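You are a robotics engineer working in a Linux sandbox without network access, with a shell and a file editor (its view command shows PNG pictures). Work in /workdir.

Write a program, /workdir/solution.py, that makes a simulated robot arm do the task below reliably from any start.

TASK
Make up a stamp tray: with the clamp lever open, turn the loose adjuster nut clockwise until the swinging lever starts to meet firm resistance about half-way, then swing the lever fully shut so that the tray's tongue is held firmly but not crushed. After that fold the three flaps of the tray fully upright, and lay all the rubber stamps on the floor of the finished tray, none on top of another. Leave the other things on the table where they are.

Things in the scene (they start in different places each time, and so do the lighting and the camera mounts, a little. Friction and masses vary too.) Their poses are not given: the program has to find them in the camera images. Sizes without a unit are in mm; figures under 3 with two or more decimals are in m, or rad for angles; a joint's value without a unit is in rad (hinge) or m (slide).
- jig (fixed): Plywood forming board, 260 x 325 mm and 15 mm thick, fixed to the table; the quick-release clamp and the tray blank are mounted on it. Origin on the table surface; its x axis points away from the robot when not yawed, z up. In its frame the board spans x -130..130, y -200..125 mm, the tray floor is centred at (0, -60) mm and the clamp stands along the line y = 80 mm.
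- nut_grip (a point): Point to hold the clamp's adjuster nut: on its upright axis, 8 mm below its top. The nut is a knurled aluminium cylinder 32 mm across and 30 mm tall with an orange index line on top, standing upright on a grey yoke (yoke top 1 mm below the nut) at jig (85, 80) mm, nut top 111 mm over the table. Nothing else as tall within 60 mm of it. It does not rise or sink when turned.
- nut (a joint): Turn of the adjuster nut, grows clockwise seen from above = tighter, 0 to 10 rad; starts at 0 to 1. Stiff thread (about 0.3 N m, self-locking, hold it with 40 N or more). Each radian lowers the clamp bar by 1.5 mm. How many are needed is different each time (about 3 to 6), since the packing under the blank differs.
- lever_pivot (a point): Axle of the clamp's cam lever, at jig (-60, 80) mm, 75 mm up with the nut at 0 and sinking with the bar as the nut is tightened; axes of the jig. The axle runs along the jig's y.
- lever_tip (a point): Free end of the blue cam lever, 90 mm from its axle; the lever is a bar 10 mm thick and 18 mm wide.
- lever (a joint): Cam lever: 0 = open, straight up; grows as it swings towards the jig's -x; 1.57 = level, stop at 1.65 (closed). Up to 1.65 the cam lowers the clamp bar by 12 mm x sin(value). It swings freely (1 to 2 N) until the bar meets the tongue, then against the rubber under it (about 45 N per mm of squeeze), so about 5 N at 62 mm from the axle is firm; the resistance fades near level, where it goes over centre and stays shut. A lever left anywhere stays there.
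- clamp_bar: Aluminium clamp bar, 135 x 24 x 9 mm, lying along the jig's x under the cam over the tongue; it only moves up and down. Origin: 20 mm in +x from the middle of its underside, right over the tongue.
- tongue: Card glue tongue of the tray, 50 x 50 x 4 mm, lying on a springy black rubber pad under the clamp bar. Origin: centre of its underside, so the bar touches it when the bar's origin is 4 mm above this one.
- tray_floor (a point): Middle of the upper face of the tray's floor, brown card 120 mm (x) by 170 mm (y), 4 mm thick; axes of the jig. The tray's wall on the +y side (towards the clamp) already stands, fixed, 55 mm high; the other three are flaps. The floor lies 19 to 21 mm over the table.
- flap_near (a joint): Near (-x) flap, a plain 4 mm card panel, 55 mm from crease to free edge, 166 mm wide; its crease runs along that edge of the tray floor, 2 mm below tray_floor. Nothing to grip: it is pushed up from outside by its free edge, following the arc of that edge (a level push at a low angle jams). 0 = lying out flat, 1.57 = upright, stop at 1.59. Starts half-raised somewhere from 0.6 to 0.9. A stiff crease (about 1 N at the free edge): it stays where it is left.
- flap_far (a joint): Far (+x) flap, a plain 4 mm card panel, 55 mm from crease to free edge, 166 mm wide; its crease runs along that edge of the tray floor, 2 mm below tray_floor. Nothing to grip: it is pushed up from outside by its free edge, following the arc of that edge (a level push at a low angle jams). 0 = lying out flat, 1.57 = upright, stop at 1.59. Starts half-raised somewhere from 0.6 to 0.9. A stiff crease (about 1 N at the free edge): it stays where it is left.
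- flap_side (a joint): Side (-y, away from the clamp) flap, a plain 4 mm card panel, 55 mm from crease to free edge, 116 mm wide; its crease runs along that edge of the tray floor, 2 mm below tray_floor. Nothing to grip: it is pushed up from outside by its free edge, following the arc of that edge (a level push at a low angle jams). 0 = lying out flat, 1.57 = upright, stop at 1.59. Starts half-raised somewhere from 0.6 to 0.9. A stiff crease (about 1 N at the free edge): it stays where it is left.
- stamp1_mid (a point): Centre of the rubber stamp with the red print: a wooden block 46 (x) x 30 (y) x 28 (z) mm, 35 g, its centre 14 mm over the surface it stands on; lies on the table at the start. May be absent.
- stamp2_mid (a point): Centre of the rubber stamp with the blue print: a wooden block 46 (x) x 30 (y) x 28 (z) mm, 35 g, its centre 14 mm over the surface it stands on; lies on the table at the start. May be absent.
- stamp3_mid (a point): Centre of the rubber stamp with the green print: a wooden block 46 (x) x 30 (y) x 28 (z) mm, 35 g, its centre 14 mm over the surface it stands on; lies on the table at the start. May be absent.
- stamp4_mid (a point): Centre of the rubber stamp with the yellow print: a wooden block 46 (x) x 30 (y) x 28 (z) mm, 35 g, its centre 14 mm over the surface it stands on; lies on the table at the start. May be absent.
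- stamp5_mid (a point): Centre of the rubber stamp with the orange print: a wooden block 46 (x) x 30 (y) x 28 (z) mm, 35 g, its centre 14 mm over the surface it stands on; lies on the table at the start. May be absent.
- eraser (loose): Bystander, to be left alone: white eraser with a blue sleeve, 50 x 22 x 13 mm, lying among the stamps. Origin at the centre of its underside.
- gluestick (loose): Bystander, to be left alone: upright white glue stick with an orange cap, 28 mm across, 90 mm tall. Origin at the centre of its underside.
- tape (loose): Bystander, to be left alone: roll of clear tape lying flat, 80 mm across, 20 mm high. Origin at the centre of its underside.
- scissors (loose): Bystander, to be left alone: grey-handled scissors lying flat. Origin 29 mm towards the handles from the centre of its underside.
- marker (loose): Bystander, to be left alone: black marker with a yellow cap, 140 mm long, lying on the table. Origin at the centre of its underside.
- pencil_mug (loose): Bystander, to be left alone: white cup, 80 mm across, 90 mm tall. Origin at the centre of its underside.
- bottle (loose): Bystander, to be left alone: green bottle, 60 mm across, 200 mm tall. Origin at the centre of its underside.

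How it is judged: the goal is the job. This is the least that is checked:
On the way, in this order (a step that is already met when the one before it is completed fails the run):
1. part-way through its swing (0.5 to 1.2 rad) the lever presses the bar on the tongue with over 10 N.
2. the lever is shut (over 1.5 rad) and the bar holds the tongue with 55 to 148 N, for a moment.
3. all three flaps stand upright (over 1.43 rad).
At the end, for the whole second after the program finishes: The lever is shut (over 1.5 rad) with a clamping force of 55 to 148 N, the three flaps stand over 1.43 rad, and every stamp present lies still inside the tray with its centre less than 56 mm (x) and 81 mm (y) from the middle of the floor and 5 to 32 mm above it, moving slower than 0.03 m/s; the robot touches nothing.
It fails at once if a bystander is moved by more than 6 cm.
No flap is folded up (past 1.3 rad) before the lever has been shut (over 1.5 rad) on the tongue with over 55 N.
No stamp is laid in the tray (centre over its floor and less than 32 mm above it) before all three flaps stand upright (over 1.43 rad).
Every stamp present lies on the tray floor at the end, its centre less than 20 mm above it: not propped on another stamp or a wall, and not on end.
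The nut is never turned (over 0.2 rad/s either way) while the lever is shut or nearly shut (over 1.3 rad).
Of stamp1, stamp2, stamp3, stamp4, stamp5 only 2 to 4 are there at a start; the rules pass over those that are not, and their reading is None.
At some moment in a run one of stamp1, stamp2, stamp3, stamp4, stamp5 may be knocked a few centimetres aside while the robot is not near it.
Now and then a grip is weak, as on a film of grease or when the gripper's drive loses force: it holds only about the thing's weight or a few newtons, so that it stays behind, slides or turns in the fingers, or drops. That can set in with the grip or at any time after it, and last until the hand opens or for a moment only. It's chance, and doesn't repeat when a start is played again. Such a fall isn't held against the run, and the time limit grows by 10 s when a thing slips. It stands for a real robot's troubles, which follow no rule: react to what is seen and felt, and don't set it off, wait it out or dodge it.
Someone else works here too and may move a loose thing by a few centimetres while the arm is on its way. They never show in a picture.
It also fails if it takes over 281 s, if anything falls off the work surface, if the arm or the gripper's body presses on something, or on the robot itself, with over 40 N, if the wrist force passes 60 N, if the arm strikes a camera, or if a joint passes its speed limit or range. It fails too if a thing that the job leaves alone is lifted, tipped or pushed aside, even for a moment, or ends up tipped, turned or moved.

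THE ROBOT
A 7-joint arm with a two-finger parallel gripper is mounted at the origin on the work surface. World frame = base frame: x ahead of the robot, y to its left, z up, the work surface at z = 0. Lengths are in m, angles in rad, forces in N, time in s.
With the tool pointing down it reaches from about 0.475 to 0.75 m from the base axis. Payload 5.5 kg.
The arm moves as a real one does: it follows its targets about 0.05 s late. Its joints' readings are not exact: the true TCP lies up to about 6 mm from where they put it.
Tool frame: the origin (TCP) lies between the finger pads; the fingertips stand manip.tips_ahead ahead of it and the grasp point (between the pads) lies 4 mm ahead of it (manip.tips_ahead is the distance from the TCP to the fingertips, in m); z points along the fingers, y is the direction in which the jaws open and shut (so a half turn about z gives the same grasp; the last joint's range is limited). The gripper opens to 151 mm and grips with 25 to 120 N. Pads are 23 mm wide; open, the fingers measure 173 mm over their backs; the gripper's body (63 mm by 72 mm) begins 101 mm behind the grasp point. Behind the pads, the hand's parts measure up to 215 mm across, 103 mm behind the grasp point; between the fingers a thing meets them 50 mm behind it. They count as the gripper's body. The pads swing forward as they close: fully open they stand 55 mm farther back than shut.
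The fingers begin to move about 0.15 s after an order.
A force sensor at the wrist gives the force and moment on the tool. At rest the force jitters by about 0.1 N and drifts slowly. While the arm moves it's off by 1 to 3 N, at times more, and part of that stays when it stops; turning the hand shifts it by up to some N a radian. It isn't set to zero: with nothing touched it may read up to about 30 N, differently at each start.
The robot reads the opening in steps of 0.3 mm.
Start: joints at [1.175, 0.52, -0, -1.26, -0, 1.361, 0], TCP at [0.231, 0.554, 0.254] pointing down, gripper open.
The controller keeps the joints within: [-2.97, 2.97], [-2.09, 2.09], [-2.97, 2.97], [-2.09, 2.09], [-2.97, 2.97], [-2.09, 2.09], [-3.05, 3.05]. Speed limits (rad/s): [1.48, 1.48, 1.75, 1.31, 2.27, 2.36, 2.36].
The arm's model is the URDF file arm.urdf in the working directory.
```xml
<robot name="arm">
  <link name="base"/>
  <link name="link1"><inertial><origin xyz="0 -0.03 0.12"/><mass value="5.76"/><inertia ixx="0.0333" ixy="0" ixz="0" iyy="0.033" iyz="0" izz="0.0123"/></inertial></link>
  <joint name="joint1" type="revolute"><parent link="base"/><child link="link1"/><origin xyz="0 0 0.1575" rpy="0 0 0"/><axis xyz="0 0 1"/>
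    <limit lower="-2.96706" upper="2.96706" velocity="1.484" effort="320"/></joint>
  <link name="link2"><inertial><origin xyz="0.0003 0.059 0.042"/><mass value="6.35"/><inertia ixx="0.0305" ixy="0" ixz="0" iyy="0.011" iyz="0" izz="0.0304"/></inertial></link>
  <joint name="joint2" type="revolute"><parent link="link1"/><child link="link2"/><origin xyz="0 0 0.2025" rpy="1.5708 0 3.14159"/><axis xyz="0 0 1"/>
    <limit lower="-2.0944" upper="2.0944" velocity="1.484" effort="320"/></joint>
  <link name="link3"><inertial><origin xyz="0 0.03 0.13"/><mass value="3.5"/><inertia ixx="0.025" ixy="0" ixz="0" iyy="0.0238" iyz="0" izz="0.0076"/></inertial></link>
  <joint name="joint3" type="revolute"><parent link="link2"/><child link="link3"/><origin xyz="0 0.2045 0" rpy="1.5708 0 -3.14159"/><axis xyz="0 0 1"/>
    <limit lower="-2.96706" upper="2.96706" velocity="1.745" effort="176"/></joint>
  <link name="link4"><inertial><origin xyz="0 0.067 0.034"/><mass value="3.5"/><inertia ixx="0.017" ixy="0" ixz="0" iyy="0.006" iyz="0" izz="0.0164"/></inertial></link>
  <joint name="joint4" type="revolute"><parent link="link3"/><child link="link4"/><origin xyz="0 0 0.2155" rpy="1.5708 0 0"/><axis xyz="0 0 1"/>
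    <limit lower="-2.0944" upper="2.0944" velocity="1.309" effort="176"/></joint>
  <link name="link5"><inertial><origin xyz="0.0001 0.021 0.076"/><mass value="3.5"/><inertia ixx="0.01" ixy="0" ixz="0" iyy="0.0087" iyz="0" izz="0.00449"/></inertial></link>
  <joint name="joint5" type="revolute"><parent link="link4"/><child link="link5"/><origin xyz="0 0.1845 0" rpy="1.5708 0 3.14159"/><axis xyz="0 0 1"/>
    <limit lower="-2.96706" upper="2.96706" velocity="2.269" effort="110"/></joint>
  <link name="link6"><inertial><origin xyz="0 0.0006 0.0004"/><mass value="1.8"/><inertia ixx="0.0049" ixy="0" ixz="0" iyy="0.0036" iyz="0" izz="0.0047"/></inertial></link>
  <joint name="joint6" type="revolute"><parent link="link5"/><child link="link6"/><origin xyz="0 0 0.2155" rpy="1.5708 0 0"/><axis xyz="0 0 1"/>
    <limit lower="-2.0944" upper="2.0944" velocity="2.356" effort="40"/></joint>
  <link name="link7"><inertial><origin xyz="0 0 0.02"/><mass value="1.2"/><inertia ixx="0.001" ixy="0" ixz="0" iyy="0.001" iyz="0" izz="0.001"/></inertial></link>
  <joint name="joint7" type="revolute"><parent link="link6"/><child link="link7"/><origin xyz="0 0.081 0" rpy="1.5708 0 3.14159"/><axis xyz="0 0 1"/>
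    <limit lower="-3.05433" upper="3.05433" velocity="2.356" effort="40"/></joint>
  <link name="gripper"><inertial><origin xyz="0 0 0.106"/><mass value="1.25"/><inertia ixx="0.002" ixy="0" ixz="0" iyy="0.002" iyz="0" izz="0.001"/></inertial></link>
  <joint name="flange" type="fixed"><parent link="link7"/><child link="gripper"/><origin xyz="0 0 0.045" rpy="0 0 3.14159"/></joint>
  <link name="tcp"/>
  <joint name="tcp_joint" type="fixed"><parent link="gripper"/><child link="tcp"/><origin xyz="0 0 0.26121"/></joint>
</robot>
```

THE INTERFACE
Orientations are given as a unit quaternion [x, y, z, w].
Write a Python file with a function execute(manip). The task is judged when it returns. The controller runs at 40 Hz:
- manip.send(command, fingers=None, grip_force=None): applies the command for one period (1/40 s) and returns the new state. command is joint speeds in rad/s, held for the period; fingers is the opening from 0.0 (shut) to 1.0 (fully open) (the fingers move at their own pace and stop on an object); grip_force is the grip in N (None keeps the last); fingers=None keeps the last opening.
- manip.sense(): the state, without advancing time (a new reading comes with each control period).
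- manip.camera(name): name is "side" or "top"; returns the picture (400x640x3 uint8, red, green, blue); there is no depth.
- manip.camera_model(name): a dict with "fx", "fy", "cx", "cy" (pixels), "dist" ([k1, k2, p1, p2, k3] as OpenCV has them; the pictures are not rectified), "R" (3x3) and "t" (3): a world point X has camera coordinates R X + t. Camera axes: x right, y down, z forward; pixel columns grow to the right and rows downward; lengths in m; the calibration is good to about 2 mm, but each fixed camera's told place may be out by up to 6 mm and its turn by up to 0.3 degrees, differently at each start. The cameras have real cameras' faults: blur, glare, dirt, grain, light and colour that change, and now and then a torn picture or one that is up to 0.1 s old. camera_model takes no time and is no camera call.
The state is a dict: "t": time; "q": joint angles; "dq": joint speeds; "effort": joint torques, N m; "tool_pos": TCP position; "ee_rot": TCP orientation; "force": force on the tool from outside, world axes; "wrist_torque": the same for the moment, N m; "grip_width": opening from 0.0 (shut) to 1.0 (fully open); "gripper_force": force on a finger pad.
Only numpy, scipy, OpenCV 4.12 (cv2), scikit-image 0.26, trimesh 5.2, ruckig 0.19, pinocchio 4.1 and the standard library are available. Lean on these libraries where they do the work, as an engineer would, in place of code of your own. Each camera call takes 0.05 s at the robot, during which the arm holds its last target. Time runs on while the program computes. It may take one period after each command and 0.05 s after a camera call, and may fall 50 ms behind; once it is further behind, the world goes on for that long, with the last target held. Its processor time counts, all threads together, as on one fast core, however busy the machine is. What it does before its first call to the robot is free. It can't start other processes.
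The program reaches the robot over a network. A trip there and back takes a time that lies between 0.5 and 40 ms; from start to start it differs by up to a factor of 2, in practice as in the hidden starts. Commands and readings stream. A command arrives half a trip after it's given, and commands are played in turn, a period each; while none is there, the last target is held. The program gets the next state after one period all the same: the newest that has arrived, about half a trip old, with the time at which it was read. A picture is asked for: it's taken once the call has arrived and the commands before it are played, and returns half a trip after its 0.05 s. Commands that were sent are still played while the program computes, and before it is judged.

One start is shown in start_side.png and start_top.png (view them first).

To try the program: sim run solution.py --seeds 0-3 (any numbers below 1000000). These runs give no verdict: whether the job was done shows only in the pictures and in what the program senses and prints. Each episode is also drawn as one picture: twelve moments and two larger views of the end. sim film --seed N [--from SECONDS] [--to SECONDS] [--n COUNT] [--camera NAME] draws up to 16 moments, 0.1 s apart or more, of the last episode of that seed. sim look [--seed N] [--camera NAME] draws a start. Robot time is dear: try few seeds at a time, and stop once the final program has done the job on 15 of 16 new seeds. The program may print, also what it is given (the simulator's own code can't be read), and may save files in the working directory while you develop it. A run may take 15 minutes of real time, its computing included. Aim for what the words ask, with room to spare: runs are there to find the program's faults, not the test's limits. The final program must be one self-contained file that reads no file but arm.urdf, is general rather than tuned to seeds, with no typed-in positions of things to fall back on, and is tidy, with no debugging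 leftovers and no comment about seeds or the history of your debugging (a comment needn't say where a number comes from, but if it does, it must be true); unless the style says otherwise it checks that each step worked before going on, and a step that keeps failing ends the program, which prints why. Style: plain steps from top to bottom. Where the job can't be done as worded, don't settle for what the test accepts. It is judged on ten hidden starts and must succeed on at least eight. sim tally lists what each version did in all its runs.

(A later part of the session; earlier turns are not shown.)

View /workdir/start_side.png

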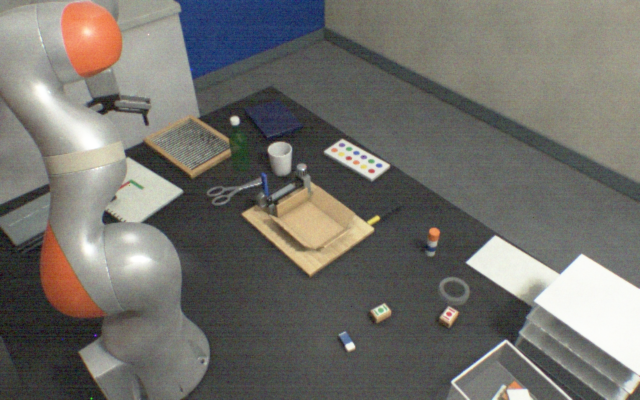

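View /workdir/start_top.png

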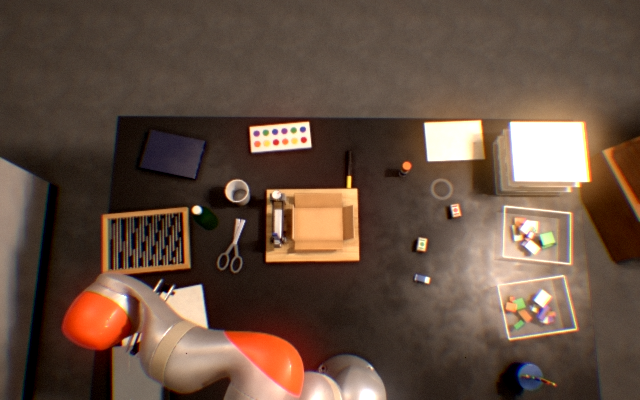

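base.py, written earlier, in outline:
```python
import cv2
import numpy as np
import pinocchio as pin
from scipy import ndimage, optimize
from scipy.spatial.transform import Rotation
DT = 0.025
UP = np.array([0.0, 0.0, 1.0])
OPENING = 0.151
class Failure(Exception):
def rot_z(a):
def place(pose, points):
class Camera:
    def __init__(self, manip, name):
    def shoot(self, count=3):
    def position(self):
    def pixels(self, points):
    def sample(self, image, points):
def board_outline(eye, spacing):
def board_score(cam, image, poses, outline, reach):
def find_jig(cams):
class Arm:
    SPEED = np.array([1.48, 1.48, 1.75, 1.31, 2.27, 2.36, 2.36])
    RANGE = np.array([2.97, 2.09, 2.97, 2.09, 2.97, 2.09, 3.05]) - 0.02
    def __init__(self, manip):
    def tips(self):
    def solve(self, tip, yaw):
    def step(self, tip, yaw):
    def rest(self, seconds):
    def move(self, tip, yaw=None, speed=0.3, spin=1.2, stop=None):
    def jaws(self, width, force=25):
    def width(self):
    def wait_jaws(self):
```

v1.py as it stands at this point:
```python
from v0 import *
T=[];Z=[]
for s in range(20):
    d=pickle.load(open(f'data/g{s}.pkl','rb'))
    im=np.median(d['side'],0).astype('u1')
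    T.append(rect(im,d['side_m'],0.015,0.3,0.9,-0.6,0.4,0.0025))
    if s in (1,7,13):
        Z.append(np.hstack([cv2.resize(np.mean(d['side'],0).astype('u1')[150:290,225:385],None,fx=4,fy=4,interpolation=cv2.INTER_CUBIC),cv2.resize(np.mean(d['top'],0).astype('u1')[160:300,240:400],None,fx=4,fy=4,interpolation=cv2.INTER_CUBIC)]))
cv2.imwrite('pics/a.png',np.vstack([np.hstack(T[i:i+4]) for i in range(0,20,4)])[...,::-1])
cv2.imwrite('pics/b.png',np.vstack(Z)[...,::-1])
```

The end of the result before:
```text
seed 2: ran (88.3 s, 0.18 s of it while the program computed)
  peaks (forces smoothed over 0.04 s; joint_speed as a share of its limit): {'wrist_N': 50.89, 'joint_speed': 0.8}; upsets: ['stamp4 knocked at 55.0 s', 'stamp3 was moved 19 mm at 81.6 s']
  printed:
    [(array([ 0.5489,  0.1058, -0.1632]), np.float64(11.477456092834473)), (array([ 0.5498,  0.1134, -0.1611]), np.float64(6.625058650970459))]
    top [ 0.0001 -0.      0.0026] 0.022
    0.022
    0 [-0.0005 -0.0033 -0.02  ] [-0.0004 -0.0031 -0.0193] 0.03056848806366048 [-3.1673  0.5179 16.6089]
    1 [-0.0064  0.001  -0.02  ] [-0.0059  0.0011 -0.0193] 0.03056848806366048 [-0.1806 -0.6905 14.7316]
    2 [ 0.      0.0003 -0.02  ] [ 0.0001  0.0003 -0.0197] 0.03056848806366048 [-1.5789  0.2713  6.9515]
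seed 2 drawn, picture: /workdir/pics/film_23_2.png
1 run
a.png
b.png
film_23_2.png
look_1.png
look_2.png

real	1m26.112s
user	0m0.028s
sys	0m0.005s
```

```bash
cd /workdir; cat > pl.py <<'E'
import numpy as np,cv2
COL=[(0,0,220),(0,150,0),(220,0,0),(0,0,0),(0,160,220),(200,0,200)]
def plot(x,Y,title='',w=600,h=260,yl=None):
    im=np.full((h,w,3),255,'u1');Y=np.array(Y).reshape(len(x),-1);x=np.array(x)
    lo,hi=yl or (Y.min(),Y.max()+1e-9)
    X=lambda v:(40+(v-x.min())/(np.ptp(x)+1e-9)*(w-50)).astype(int);Z=lambda v:(h-20-(v-lo)/(hi-lo)*(h-40)).astype(int)
    def ticks(a,b):
        s=10**np.floor(np.log10((b-a)/2+1e-9)); s*= 2 if (b-a)/s>10 else 1
        return np.arange(np.ceil(a/s)*s,b,s)
    for t in ticks(lo,hi): cv2.line(im,(40,Z(t)),(w,Z(t)),(220,)*3);cv2.putText(im,'%.3g'%t,(0,Z(t)),0,.35,(0,0,0))
    for t in ticks(x.min(),x.max()): cv2.line(im,(X(t),0),(X(t),h-20),(220,)*3);cv2.putText(im,'%.4g'%t,(X(t)-8,h-5),0,.35,(0,0,0))
    for i in range(Y.shape[1]): cv2.polylines(im,[np.c_[X(x),Z(Y[:,i])].astype('i4')],False,COL[i%6])
    cv2.putText(im,title,(45,12),0,.45,(0,0,0));return im
def sheet(T,n=3,name='pics/a.png'):
    T=list(T)
    while len(T)%n:T.append(np.full_like(T[0],255))
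    cv2.imwrite(name,np.vstack([np.hstack(T[i:i+n]) for i in range(0,len(T),n)]))
def segs(log):
    import itertools
    return [(k,np.array([r for _,r in g])) for k,g in itertools.groupby(log,key=lambda e:e[0])]
E
python - <<'E'
from pl import *
import pickle
log,pics=pickle.load(open('data/e1.pkl','rb'))
T=[]
for k,a in segs(log):
    if not k: continue
    T.append(plot(a[:,0],a[:,8:11]-a[8,8:11],k))
    if k[:4]=='turn' or k=='c0': T.append(plot(a[:,0],np.c_[a[:,13]*100,a[:,14]*1000,a[:,15]],k+' Tz w gf'))
sheet(T)
T=[]
for k,v in pics.items():
    if isinstance(k,tuple): print(k,v[-1]);T.append(cv2.resize(np.mean(v[0],0).astype('u1')[130:330,280:480,::-1],None,fx=3,fy=3,interpolation=cv2.INTER_CUBIC))
    else: T.append(cv2.resize(np.mean(v,0).astype('u1')[80:280,170:370,::-1],None,fx=3,fy=3,interpolation=cv2.INTER_CUBIC))
sheet(T,3,'pics/b.png')
E
```

View /workdir/pics/a.png

View /workdir/pics/b.png

View /workdir/pics/film_23_2.png

```text
('g', 0) 0.0
('g', 0.03) 0.029931644562334218
('g', 0.046) 0.04585273209549072
('g', 0.06) 0.059863289124668435
('g', 0.08) 0.07992385941644563
('g', 0.151) 0.15093190981432358
```

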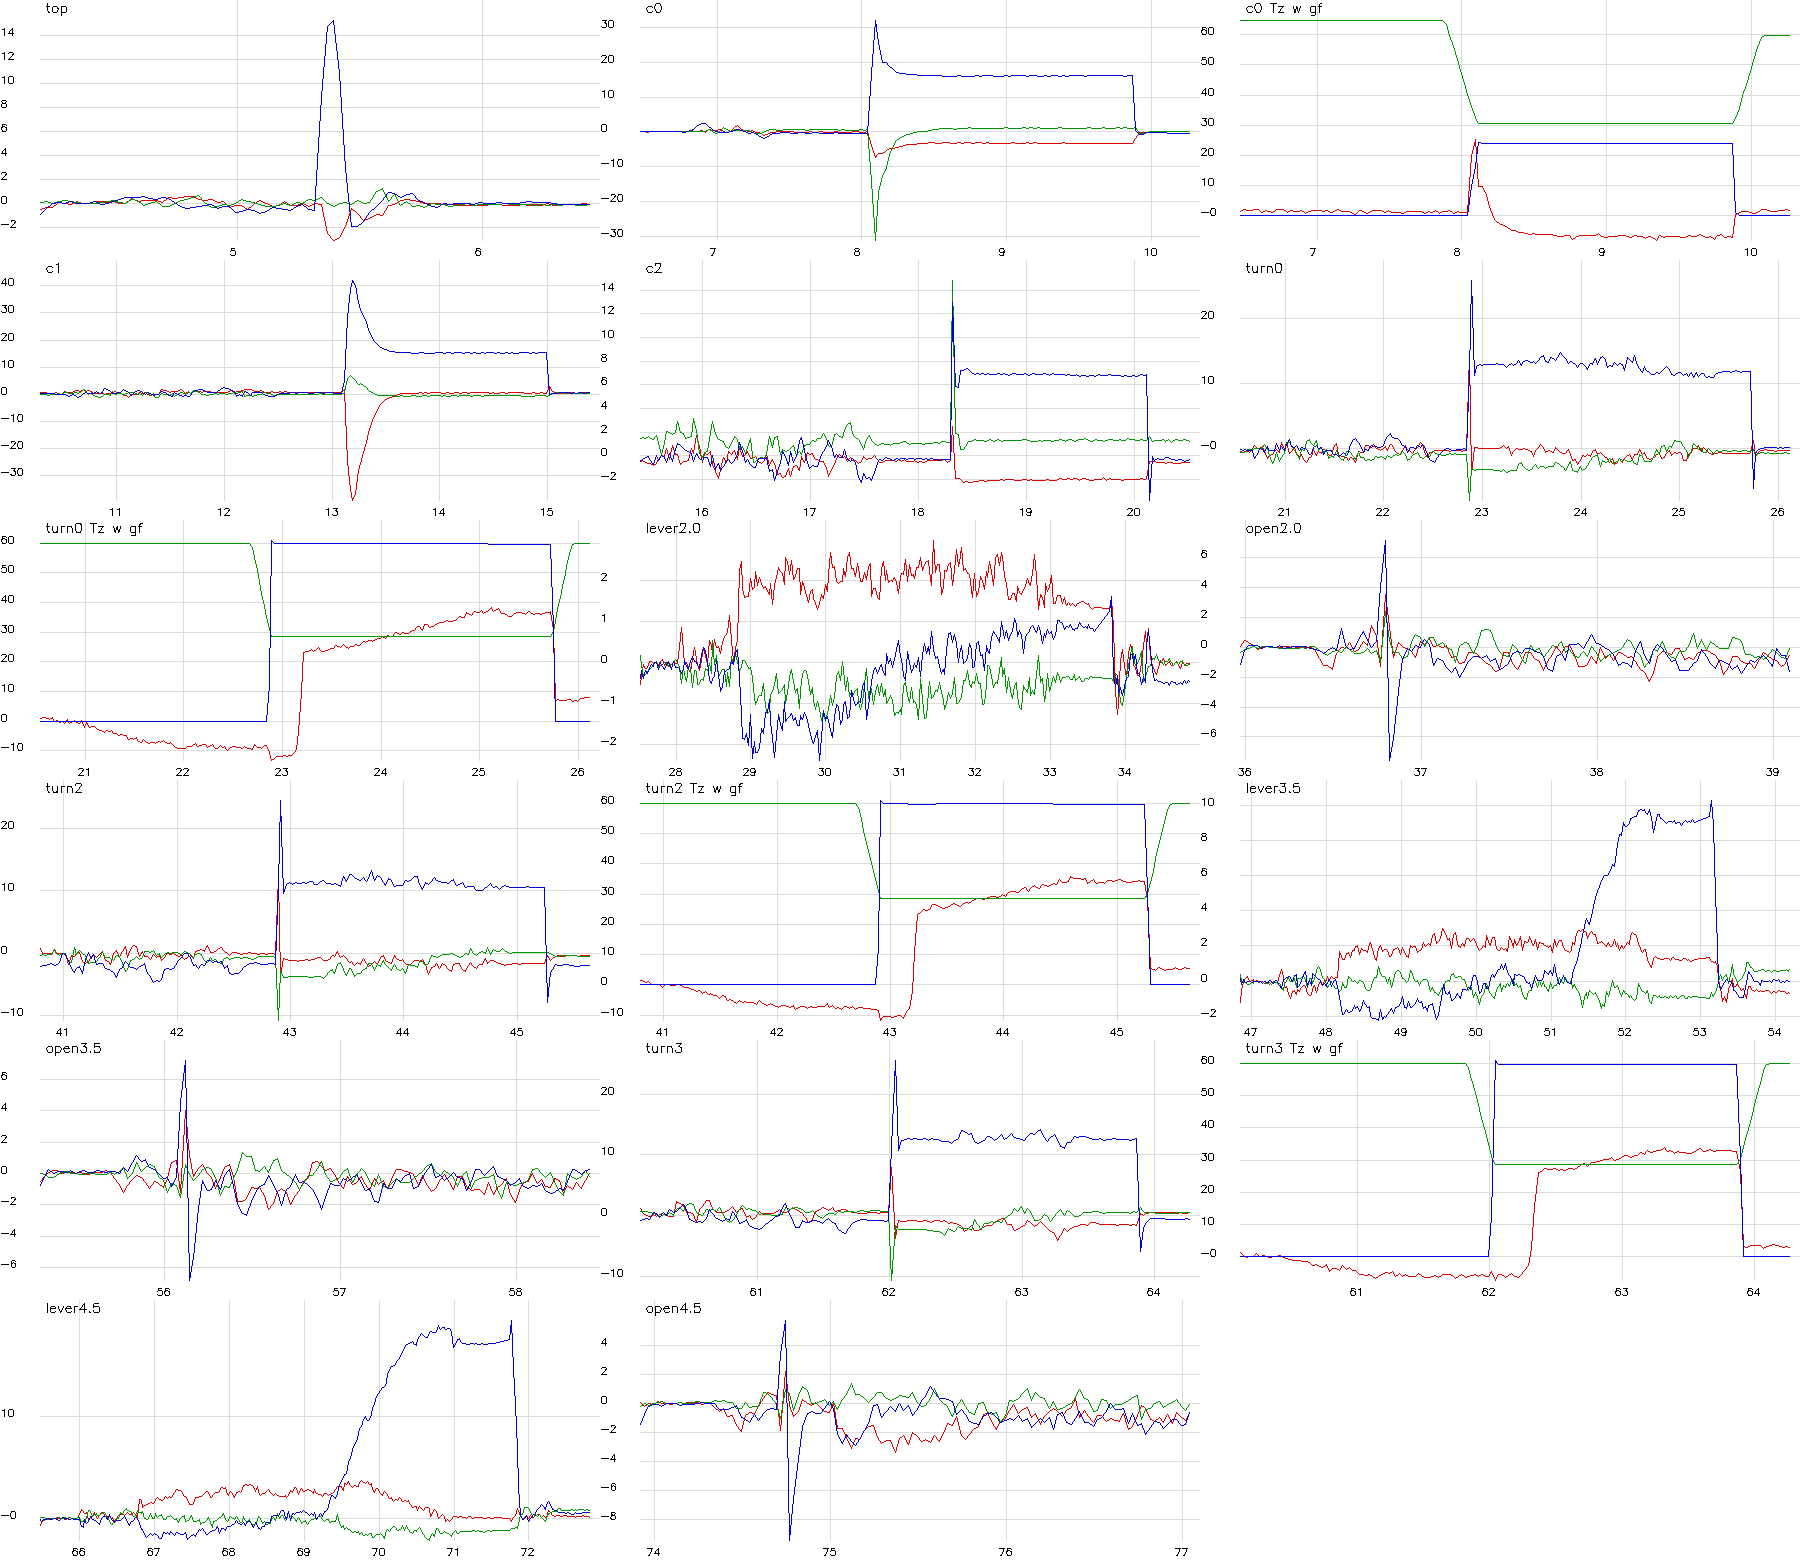

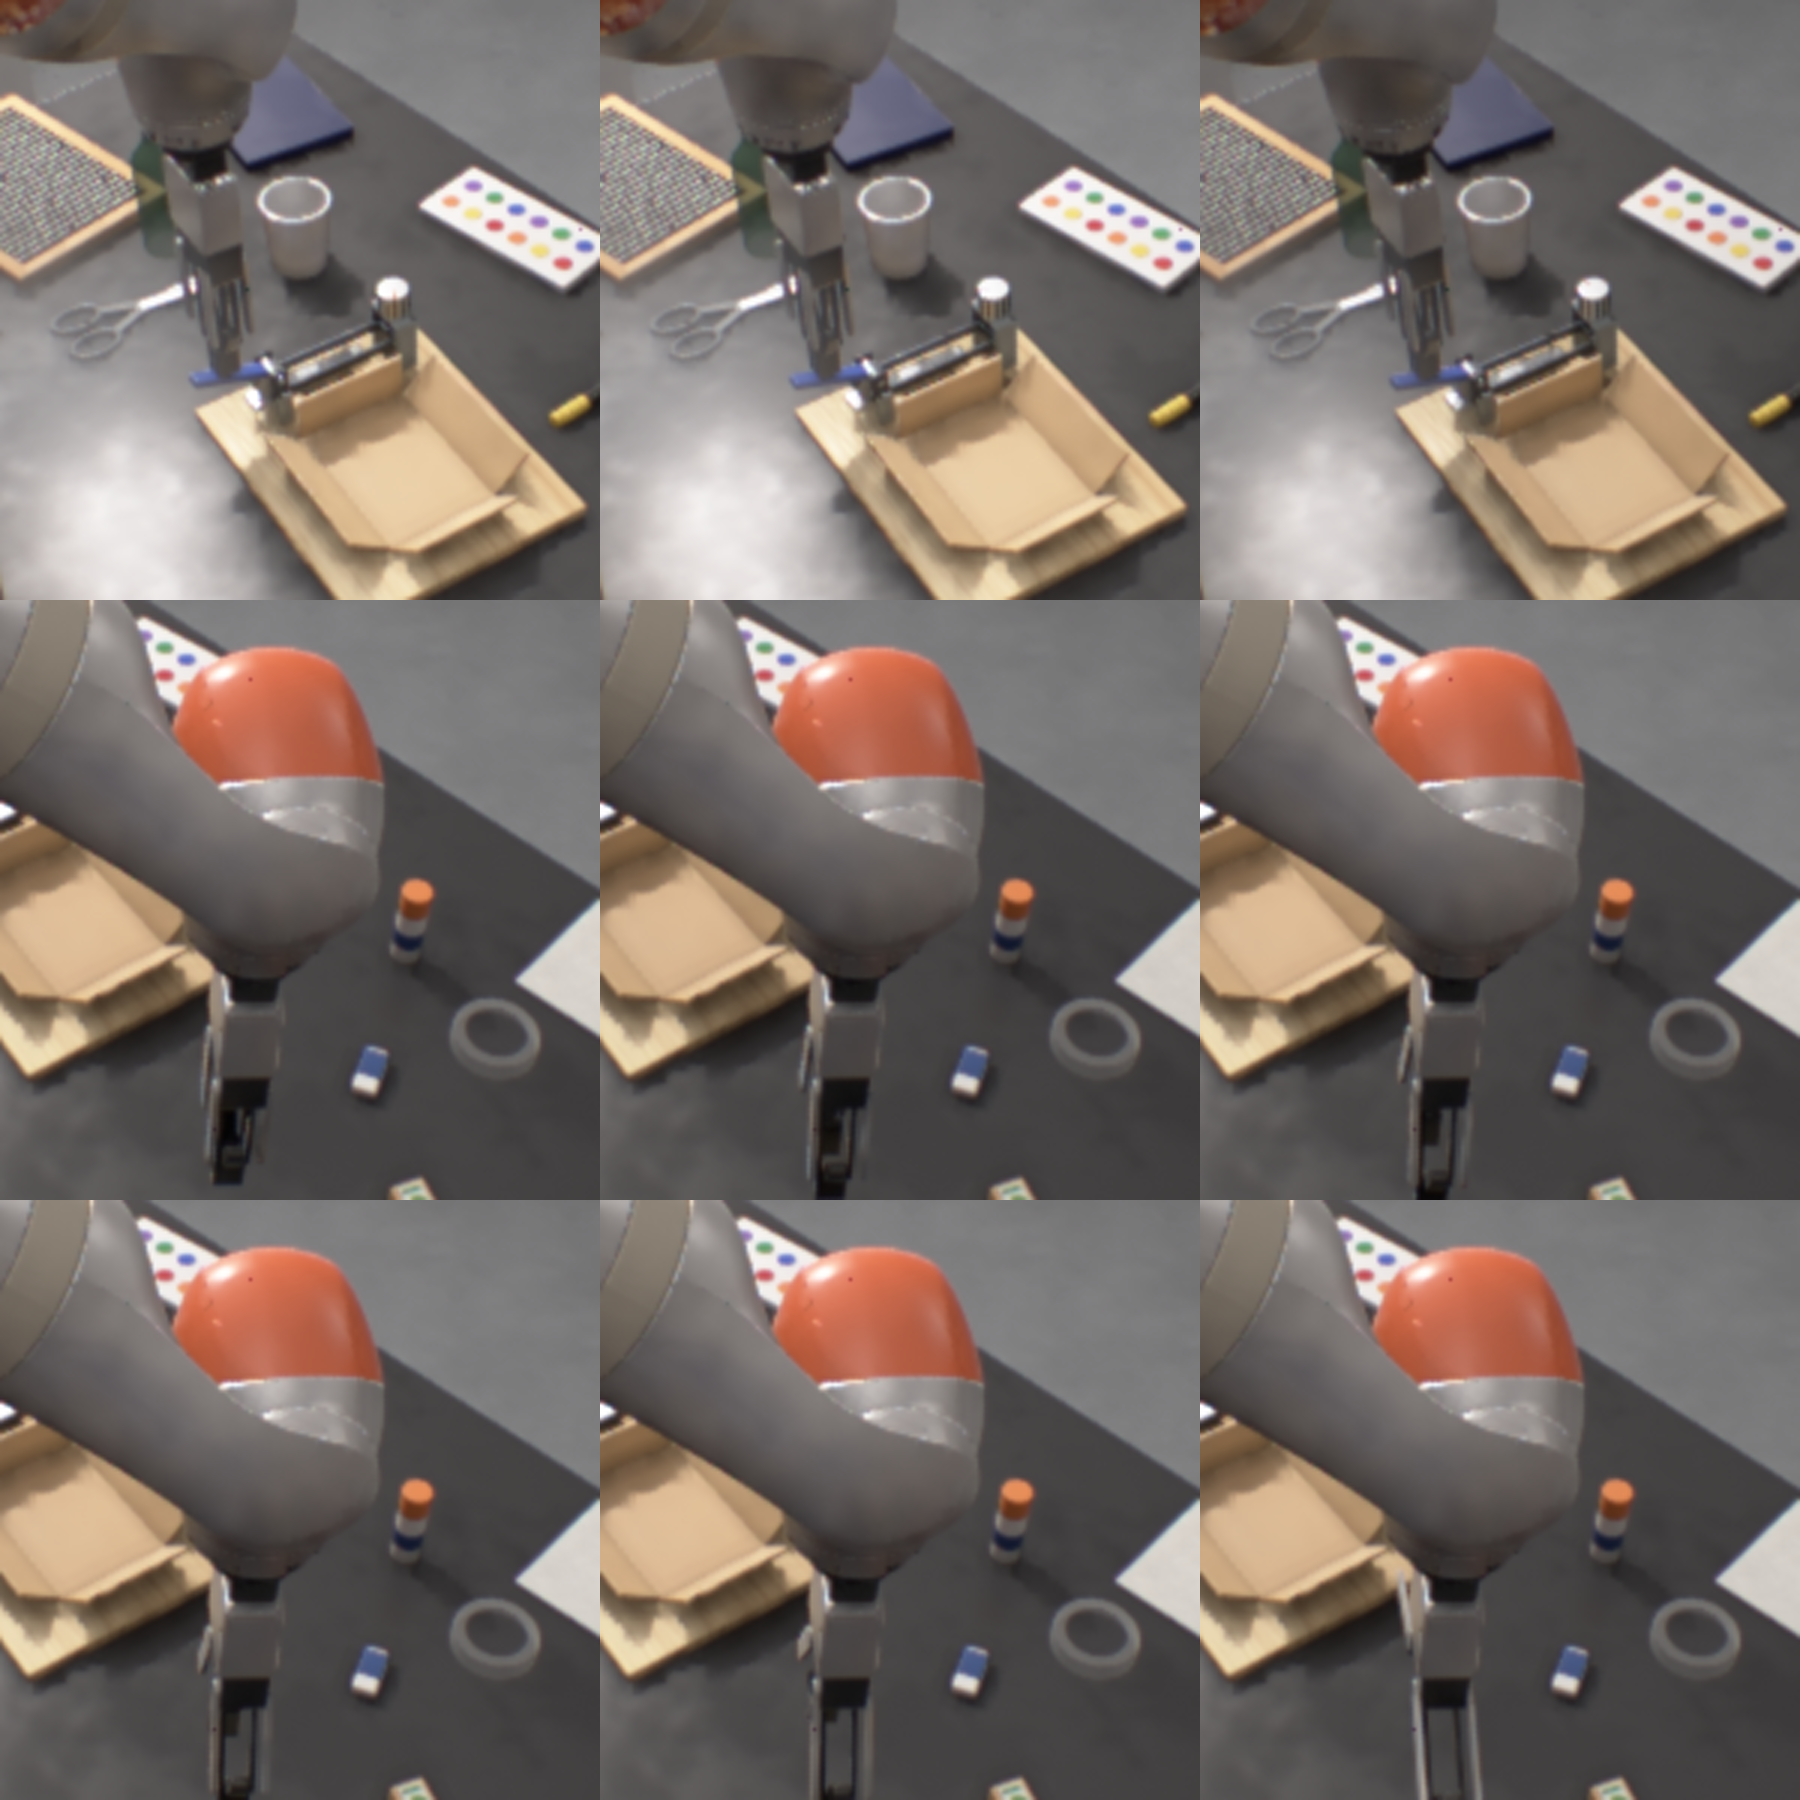

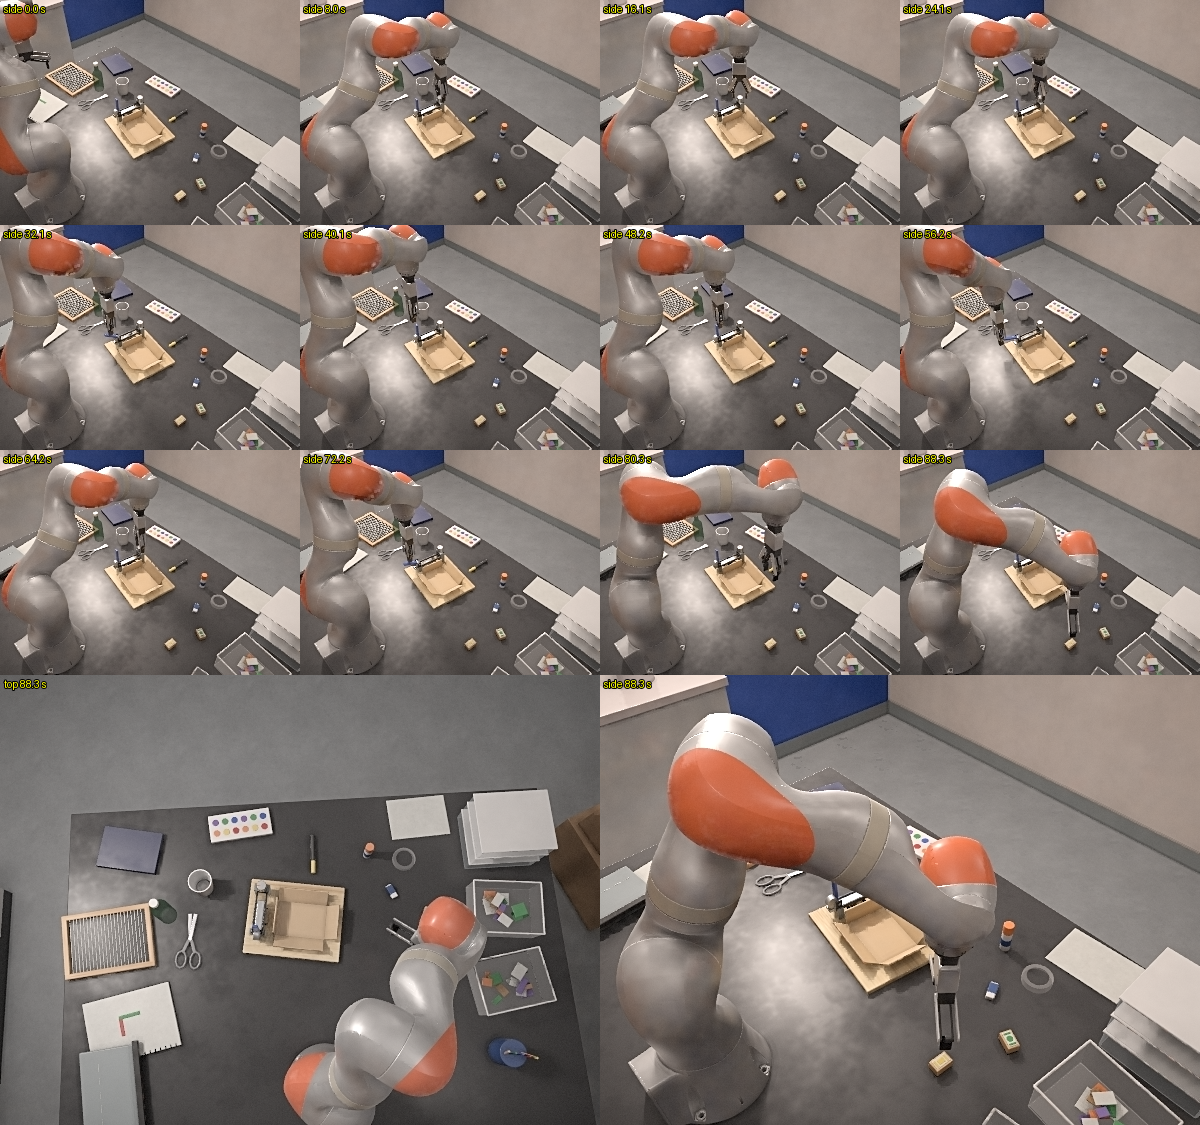

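```bash
cd /workdir; python - <<'E'
from pl import *
from base import *
import pickle
log,pics=pickle.load(open('data/e1.pkl','rb'))
S=dict(segs(log));T=[]
nut=S['turn0'][-1,1:4]+[0,0,.02];J=-.16215
for tot in (2.0,3.5,4.5):
    a=S['lever%.1f'%tot]
    p=(a[:,5:8]-nut)@rot_z(J)+[.085,.08,.111]
    F=(a[:,8:11]-a[8:20,8:11].mean(0))@rot_z(J)
    x=p[:,0]-.0115+.06;z=p[:,2]-(.075-.0015*(tot+.5))
    th=np.arctan2(-x,z)+np.arcsin(.005/np.hypot(x,z))
    tq=F[:,0]*z-F[:,2]*x
    n=20+200
    def model(v): 
        return v[0]+np.maximum(0,12*(np.sin(th)-np.sin(v[1])))*v[2]*(.012*np.cos(th)+v[3])
    m=(th>.3)&(np.arange(len(th))<n)
    r=optimize.least_squares(lambda v:(model(v)-tq)[m],[.1,.9,45,.002],x_scale=[.1,.1,10,.001]);print(r.x,12*(1-np.sin(r.x[1])))
    T.append(plot(th,np.c_[tq,model(r.x)]/.062,str(tot),h=400))
sheet(T)
E
```

View /workdir/pics/a.png

```text
[ 0.11979316  1.02781808  6.26857886 -0.00837588] 1.7259161203178737
[1.21638754e-01 9.10168967e-01 2.49727542e+01 7.54603052e-03] 2.5247108263240556
[1.54541618e-01 7.38711576e-01 2.42991469e+01 8.19112136e-03] 3.9199693043458534
```

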